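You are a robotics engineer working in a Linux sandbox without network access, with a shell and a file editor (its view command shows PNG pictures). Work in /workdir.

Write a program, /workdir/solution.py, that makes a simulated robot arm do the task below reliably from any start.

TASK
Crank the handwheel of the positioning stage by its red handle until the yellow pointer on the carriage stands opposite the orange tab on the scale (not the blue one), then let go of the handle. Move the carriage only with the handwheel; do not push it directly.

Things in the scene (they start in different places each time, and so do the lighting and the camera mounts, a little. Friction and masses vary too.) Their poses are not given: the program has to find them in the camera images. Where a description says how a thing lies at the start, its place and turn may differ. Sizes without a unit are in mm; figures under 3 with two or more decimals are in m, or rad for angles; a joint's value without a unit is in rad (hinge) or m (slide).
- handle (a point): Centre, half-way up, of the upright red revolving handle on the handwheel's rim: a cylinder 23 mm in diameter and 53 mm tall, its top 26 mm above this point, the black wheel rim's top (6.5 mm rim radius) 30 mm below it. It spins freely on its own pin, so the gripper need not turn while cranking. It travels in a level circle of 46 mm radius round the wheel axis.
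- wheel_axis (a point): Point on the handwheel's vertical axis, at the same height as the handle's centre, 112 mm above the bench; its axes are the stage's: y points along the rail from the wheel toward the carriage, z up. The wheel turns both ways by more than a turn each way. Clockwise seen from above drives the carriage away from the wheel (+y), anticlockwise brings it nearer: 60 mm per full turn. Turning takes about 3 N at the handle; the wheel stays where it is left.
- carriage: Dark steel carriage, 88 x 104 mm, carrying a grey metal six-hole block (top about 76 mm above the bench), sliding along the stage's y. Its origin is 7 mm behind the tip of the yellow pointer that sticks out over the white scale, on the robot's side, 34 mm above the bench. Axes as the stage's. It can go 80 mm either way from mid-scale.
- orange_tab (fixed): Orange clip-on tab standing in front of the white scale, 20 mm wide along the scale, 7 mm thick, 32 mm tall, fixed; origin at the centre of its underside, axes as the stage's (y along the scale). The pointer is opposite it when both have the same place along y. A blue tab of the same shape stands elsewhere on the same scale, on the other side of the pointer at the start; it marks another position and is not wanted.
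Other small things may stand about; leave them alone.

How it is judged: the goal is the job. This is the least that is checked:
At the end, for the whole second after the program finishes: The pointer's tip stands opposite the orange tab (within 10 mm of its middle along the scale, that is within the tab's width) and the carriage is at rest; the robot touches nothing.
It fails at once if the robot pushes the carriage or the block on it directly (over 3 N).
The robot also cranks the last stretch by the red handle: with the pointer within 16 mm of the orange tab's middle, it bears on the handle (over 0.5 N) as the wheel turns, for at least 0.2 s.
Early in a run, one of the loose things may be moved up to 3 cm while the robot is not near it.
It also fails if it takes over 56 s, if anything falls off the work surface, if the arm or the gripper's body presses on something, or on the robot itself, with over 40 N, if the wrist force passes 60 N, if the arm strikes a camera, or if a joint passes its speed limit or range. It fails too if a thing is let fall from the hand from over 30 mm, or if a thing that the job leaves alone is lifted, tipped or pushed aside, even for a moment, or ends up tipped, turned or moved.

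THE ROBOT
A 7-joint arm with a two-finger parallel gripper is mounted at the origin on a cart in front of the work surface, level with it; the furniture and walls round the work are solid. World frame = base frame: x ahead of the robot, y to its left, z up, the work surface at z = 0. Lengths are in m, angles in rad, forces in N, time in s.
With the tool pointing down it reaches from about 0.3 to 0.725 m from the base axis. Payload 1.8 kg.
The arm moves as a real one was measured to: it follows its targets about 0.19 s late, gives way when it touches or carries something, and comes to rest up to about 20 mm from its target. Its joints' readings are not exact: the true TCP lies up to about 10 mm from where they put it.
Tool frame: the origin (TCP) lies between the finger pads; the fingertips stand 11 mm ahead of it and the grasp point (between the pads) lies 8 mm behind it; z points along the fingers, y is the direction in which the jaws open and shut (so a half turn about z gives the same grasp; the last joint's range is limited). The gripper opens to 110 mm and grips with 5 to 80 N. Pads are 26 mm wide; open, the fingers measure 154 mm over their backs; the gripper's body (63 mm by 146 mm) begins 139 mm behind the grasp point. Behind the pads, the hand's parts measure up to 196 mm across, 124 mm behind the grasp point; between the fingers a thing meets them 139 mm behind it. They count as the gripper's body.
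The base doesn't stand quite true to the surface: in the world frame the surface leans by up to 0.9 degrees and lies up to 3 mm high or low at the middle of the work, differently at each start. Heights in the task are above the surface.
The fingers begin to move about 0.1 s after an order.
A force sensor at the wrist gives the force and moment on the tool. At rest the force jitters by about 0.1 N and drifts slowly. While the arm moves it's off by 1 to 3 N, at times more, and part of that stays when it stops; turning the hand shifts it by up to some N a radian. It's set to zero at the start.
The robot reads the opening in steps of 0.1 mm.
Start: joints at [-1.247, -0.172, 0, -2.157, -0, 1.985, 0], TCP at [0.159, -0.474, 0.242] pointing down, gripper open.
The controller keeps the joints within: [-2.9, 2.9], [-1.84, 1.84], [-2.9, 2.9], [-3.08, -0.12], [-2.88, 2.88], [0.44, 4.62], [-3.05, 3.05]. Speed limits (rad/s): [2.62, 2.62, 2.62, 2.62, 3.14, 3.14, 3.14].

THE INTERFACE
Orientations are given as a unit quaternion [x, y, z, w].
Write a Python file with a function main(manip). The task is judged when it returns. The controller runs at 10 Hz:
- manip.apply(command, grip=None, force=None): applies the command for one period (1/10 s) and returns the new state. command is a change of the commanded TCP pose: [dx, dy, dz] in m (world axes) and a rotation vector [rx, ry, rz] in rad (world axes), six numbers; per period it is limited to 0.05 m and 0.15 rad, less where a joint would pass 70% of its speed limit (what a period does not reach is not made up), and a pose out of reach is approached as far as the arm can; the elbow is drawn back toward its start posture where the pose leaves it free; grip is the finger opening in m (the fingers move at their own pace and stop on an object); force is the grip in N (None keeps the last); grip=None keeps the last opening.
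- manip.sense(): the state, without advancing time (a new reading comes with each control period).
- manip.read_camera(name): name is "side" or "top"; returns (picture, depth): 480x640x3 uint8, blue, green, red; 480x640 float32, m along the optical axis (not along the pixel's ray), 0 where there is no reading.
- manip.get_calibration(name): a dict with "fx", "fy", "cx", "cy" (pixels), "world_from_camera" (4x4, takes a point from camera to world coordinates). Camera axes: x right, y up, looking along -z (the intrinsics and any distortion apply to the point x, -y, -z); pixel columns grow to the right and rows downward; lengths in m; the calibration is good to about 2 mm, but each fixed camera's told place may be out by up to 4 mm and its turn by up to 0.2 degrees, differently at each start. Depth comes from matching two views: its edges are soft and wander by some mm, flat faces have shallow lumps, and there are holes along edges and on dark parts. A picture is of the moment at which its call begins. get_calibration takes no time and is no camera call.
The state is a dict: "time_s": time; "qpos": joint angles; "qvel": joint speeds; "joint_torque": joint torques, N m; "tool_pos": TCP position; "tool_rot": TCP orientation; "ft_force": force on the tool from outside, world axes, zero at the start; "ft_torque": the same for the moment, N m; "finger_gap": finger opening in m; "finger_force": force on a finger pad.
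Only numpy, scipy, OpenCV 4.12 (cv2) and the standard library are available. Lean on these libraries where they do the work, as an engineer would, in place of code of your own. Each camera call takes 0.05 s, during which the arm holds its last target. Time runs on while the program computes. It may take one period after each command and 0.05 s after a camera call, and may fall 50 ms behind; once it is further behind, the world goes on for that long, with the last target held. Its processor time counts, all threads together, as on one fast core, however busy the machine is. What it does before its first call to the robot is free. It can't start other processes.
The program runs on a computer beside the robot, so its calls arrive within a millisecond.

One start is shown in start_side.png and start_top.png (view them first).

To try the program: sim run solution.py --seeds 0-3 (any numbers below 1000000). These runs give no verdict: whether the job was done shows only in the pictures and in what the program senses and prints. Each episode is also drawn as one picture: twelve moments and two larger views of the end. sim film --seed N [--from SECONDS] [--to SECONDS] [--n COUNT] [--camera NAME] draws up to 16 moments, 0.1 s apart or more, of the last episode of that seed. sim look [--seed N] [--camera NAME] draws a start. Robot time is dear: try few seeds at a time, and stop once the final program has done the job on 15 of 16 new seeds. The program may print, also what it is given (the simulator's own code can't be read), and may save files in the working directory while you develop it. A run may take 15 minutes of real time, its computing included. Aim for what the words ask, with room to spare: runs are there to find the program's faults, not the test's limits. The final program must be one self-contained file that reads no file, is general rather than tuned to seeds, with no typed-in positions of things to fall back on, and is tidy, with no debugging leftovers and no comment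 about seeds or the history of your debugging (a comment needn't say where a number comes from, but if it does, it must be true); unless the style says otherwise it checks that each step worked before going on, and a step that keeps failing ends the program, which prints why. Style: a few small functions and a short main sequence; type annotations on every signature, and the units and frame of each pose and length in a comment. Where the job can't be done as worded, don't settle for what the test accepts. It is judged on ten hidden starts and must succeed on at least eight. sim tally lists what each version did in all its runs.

View /workdir/start_side.png

View /workdir/start_top.png

```bash
cd /workdir; ls -la; sim --help; sim run --help; sim look --help; nproc
```

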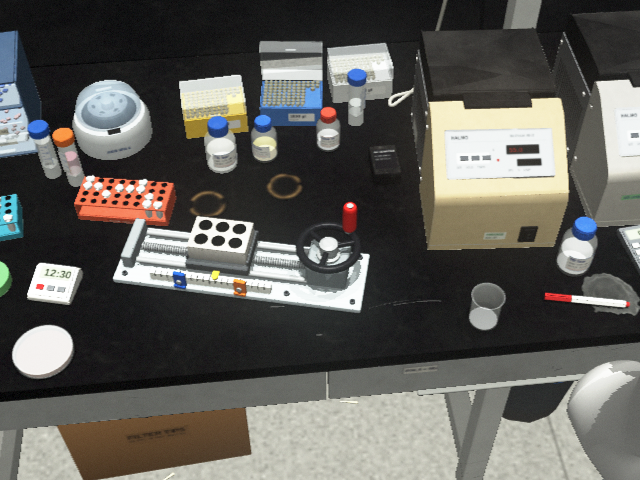

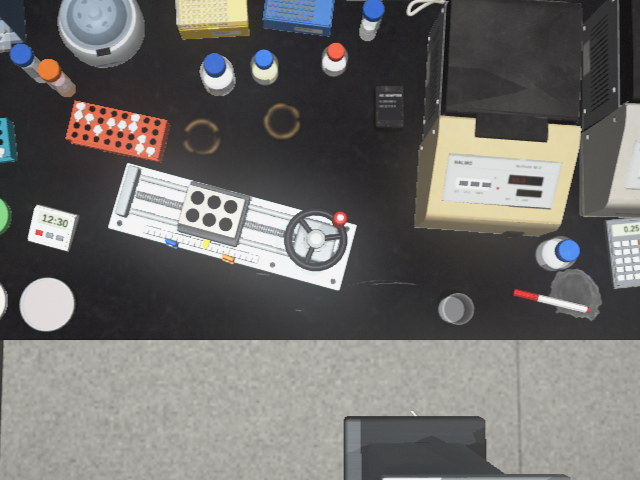

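```text
total 912
drwxr-xr-x  3 agent agent   4096 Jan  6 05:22 .
drwxr-xr-x 23 root  root    4096 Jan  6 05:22 ..
drwxr-xr-x  2 agent agent   4096 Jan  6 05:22 pics
-rw-r--r--  1 agent agent 502849 Jan  1  1970 start_side.png
-rw-r--r--  1 agent agent 414877 Jan  1  1970 start_top.png
usage: sim [-h] {run,look,film,tally} ...

positional arguments:
  {run,look,film,tally}

options:
  -h, --help            show this help message and exit
usage: sim run [-h] [--seeds SEEDS] [--film] program

positional arguments:
  program

options:
  -h, --help     show this help message and exit
  --seeds SEEDS
  --film
usage: sim look [-h] [--seed SEED] [--camera CAMERA]

options:
  -h, --help       show this help message and exit
  --seed SEED
  --camera CAMERA
4
```

```bash
cd /workdir; mkdir -p data; cat > cap.py <<'E'
import pickle, time, numpy as np
def main(manip):
    d={}
    for n in ("side","top"):
        d[n]=dict(cal=manip.get_calibration(n), frames=[manip.read_camera(n) for _ in range(3)])
    d['s']=manip.sense()
    print(d['s']); print(d['side']['cal'], d['top']['cal'])
    pickle.dump(d,open('/workdir/data/c_%d.pkl'%int(time.time()*1000),'wb'))
E
sim run cap.py --seeds 0-7 | cut -c1-600 | head -80; ls data pics
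```

```text
seed 0: ran (1.6 s)
  peaks (forces smoothed over 0.04 s; joint_speed as a share of its limit): {'wrist_N': 0.07, 'joint_speed': 0.0}
  printed:
    {'time_s': 0.3, 'qpos': array([-1.24697192e+00, -1.64451644e-01,  1.79861781e-05, -2.15630346e+00,
           -1.89987070e-05,  1.98532221e+00, -8.21353358e-06]), 'qvel': array([-5.38551838e-04, -5.53523825e-04, -6.05656703e-04,  3.10431581e-04,
            7.74730871e-05,  7.76564959e-05,  1.25831792e-03]), 'joint_torque': array([-5.53461750e-02, -2.80481954e+01, -2.68168138e-01,  2.57776362e+01,
            7.40690899e-01,  2.81468940e+00, -1.33121405e-02]), 'tool_pos': array([ 0.15898282, -0.47366111,  0.23871967]), 'tool_rot': array([ 0.81185355, -0.583852  , -0.00265646, -0.00189796]), 'ft_force': array([-0.05088762, -0.02247355, -0.08599396]), 'ft_torque': array([-0.00309657, -0.00355796,  0.00615669]), 'finger_force': 0.0, 'finger_gap': 0.11055899999999999}
    {'fx': 864.5135695651894, 'fy': 864.5135695651894, 'cx': 325.8707617373226, 'cy': 242.43951243409742, 'world_from_camera': array([[-0.1322146 ,  0.75235144, -0.64535774, -0.33703709],
           [-0.99098676, -0.11448622,  0.06955683,  0.37157018],
           [-0.02155339,  0.64873741,  0.76070706,  1.10661742],
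           [ 0.        ,  0.        ,  0.        ,  1.        ]])} {'fx': 829.1255330274026, 'fy': 829.1255330274026, 'cx': 309.00614009926574, 'cy': 244.5474588083087, 'world_from_camera': array([[ 0.00408835,  0.99521323, -0.09764171,  0.40600923],
           [-0.99997125,  0.0034452 , -0.00675458,  0.30071377],
           [-0.00638585,  0.09766652,  0.99519871,  1.40903972],
           [ 0.        ,  0.        ,  0.        ,  1.        ]])}
seed 1: ran (1.6 s)
  peaks (forces smoothed over 0.04 s; joint_speed as a share of its limit): {'wrist_N': 0.1, 'joint_speed': 0.0}
  printed:
    {'time_s': 0.3, 'qpos': array([-1.24700624e+00, -1.64456984e-01,  6.37115079e-06, -2.15632460e+00,
           -1.49640018e-05,  1.98535143e+00,  1.01185222e-06]), 'qvel': array([1.81534702e-03, 1.96562031e-05, 3.35250644e-04, 2.80419365e-04,
           7.07283323e-04, 1.14774942e-03, 2.46658458e-05]), 'joint_torque': array([ 3.33125754e-01, -2.81914884e+01,  1.92056153e-01,  2.57386524e+01,
            7.61015768e-01,  2.80043497e+00, -5.60254635e-03]), 'tool_pos': array([ 0.15896284, -0.47366941,  0.23871492]), 'tool_rot': array([ 0.81183703, -0.583875  , -0.00264934, -0.00189636]), 'ft_force': array([-0.06163882, -0.03192717,  0.07055212]), 'ft_torque': array([-0.00368645, -0.01251242, -0.00453203]), 'finger_force': 0.0, 'finger_gap': 0.11055899999999999}
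    {'fx': 864.5135695651894, 'fy': 864.5135695651894, 'cx': 325.8707617373226, 'cy': 242.43951243409742, 'world_from_camera': array([[-0.14170033,  0.7764061 , -0.61409656, -0.30574165],
           [-0.98990636, -0.11272573,  0.0858971 ,  0.38693451],
           [-0.00253345,  0.62006974,  0.78454261,  1.13618987],
           [ 0.        ,  0.        ,  0.        ,  1.        ]])} {'fx': 829.1255330274026, 'fy': 829.1255330274026, 'cx': 309.00614009926574, 'cy': 244.5474588083087, 'world_from_camera': array([[-0.01925482,  0.99796463, -0.06079351,  0.42533081],
           [-0.99978586, -0.01875753,  0.0087402 ,  0.30218508],
           [ 0.00758207,  0.06094878,  0.9981121 ,  1.40454279],
           [ 0.        ,  0.        ,  0.        ,  1.        ]])}
seed 2: ran (1.6 s)
  peaks (forces smoothed over 0.04 s; joint_speed as a share of its limit): {'wrist_N': 0.08, 'joint_speed': 0.0}
  printed:
    {'time_s': 0.3, 'qpos': array([-1.24705213e+00, -1.64463895e-01,  1.48306784e-05, -2.15630941e+00,
           -9.18394791e-06,  1.98532263e+00, -7.82725158e-06]), 'qvel': array([ 7.40879596e-04, -9.85056372e-04, -1.42425075e-03, -1.32510727e-04,
           -8.16936157e-04,  6.30487032e-04, -9.75372367e-05]), 'joint_torque': array([-1.54892572e-01, -2.80243325e+01, -3.77675916e-01,  2.57740970e+01,
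            7.26552584e-01,  2.81606639e+00, -1.26586247e-02]), 'tool_pos': array([ 0.15894556, -0.47367235,  0.23872304]), 'tool_rot': array([ 0.81182796, -0.5838876 , -0.00265088, -0.00189996]), 'ft_force': array([ 0.04368415, -0.06593953,  0.02529972]), 'ft_torque': array([-0.00356639,  0.00239843, -0.00020378]), 'finger_force': 0.0, 'finger_gap': 0.11055899999999999}
    {'fx': 864.5135695651894, 'fy': 864.5135695651894, 'cx': 325.8707617373226, 'cy': 242.43951243409742, 'world_from_camera': array([[-0.10259617,  0.7560866 , -0.64637997, -0.31822793],
           [-0.99434337, -0.09590645,  0.04564226,  0.36806754],
           [-0.0274825 ,  0.64740636,  0.76164934,  1.1187284 ],
           [ 0.        ,  0.        ,  0.        ,  1.        ]])} {'fx': 829.1255330274026, 'fy': 829.1255330274026, 'cx': 309.00614009926574, 'cy': 244.5474588083087, 'world_from_camera': array([[-0.02900513,  0.9949164 , -0.0964368 ,  0.38863863],
           [-0.99945846, -0.03036622, -0.01267595,  0.27958657],
           [-0.01553993,  0.09601691,  0.99525839,  1.42894564],
           [ 0.        ,  0.        ,  0.        ,  1.        ]])}
seed 3: ran (1.6 s)
  peaks (forces smoothed over 0.04 s; joint_speed as a share of its limit): {'wrist_N': 0.08, 'joint_speed': 0.0}
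  printed:
    {'time_s': 0.3, 'qpos': array([-1.24699537e+00, -1.64499019e-01,  2.45380967e-07, -2.15630547e+00,
           -6.80316332e-06,  1.98530128e+00, -1.05719224e-05]), 'qvel': array([-8.83444986e-06,  1.44612952e-04,  1.56060049e-03, -1.44807885e-03,
            4.91462670e-04, -5.87335804e-04,  2.57856775e-03]), 'joint_torque': array([-4.11928567e-01, -2.82987942e+01, -6.65489689e-01,  2.57138782e+01,
            7.10653839e-01,  2.79036745e+00, -7.25283962e-03]), 'tool_pos': array([ 0.15896575, -0.47366321,  0.23874061]), 'tool_rot': array([ 0.81184087, -0.58386969, -0.00264239, -0.00189658]), 'ft_force': array([-0.06413938,  0.02331125, -0.04381094]), 'ft_torque': array([-0.00119505,  0.00509599, -0.00435112]), 'finger_force': 0.0, 'finger_gap': 0.11055899999999999}
    {'fx': 864.5135695651894, 'fy': 864.5135695651894, 'cx': 325.8707617373226, 'cy': 242.43951243409742, 'world_from_camera': array([[-0.06087716,  0.75336237, -0.65478173, -0.35418551],
           [-0.99801375, -0.03529287,  0.05218216,  0.37157888],
           [ 0.01620295,  0.65665787,  0.75401453,  1.10208101],
           [ 0.        ,  0.        ,  0.        ,  1.        ]])} {'fx': 829.1255330274026, 'fy': 829.1255330274026, 'cx': 309.00614009926574, 'cy': 244.5474588083087, 'world_from_camera': array([[-0.01246156,  0.99532908, -0.09573257,  0.38670203],
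           [-0.99988024, -0.01328248, -0.00794266,  0.28776676],
           [-0.00917712,  0.09562213,  0.9953754 ,  1.42103152],
           [ 0.        ,  0.        ,  0.        ,  1.        ]])}
seed 4: ran (1.6 s)
  peaks (forces smoothed over 0.04 s; joint_speed as a share of its limit): {'wrist_N': 0.09, 'joint_speed': 0.0}
  printed:
    {'time_s': 0.3, 'qpos': array([-1.24700342e+00, -1.64493804e-01,  1.01762397e-05, -2.15630528e+00,
           -1.76983843e-05,  1.98532531e+00, -1.97356980e-05]), 'qvel': array([ 0.00013398,  0.00019732, -0.00038212,  0.00193627,  0.00062005,
           -0.00157   , -0.00021292]), 'joint_torque': array([ 2.58446715e-01, -2.82700771e+01,  1.03231395e-01,  2.57236135e+01,
            7.53320708e-01,  2.79532913e+00, -1.40138003e-02]), 'tool_pos': array([ 0.15896606, -0.47367123,  0.23874015]), 'tool_rot': array([ 0.81184537, -0.58386349, -0.00263806, -0.00188635]), 'ft_force': array([ 0.13456321, -0.18327741,  0.09595978]), 'ft_torque': array([ 0.00312658, -0.00260726, -0.00047101]), 'finger_force': 0.0, 'finger_gap': 0.11055899999999999}
    {'fx': 864.5135695651894, 'fy': 864.5135695651894, 'cx': 325.8707617373226, 'cy': 242.43951243409742, 'world_from_camera': array([[-0.10860883,  0.76165314, -0.63881814, -0.32070847],
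           [-0.99391514, -0.07133631,  0.08392754,  0.39095886],
           [ 0.01835275,  0.64404629,  0.76476634,  1.13672092],
           [ 0.        ,  0.        ,  0.        ,  1.        ]])} {'fx': 829.1255330274026, 'fy': 829.1255330274026, 'cx': 309.00614009926574, 'cy': 244.5474588083087, 'world_from_camera': array([[-0.03147183,  0.99534407, -0.09110268,  0.42203053],
           [-0.99946666, -0.03054507,  0.01154951,  0.30324015],
           [ 0.008713  ,  0.09141757,  0.99577453,  1.40473293],
           [ 0.        ,  0.        ,  0.        ,  1.        ]])}
seed 5: ran (1.6 s)
  peaks (forces smoothed over 0.04 s; joint_speed as a share of its limit): {'wrist_N': 0.06, 'joint_speed': 0.0}
  printed:
    {'time_s': 0.3, 'qpos': array([-1.24699296e+00, -1.64450982e-01, -7.13898315e-06, -2.15627671e+00,
            2.95166938e-06,  1.98532066e+00, -1.77425479e-05]), 'qvel': array([ 0.00121546,  0.00024739,  0.00108032, -0.00077968, -0.0026786 ,
           -0.00026846,  0.0007782 ]), 'joint_torque': array([-1.06951072e-01, -2.79253986e+01, -3.12279459e-01,  2.57965540e+01,
            7.40044866e-01,  2.83690114e+00, -1.85748635e-02]), 'tool_pos': array([ 0.15897056, -0.47367645,  0.23873178]), 'tool_rot': array([ 0.81184039, -0.58387037, -0.00263939, -0.00190068]), 'ft_force': array([ 0.03236823, -0.00153076,  0.039655  ]), 'ft_torque': array([ 0.00831829, -0.00182445,  0.00226074]), 'finger_force': 0.0, 'finger_gap': 0.11055899999999999}
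    {'fx': 864.5135695651894, 'fy': 864.5135695651894, 'cx': 325.8707617373226, 'cy': 242.43951243409742, 'world_from_camera': array([[-0.09607953,  0.77079256, -0.62979962, -0.30743396],
           [-0.99499526, -0.09181844,  0.03941842,  0.36168925],
           [-0.02744379,  0.63043493,  0.77575681,  1.11107891],
data:
c_1799212955648.pkl
c_1799212955671.pkl
c_1799212955705.pkl
c_1799212957265.pkl
c_1799212964121.pkl
c_1799212964333.pkl
c_1799212964342.pkl
c_1799212965872.pkl

pics:
```

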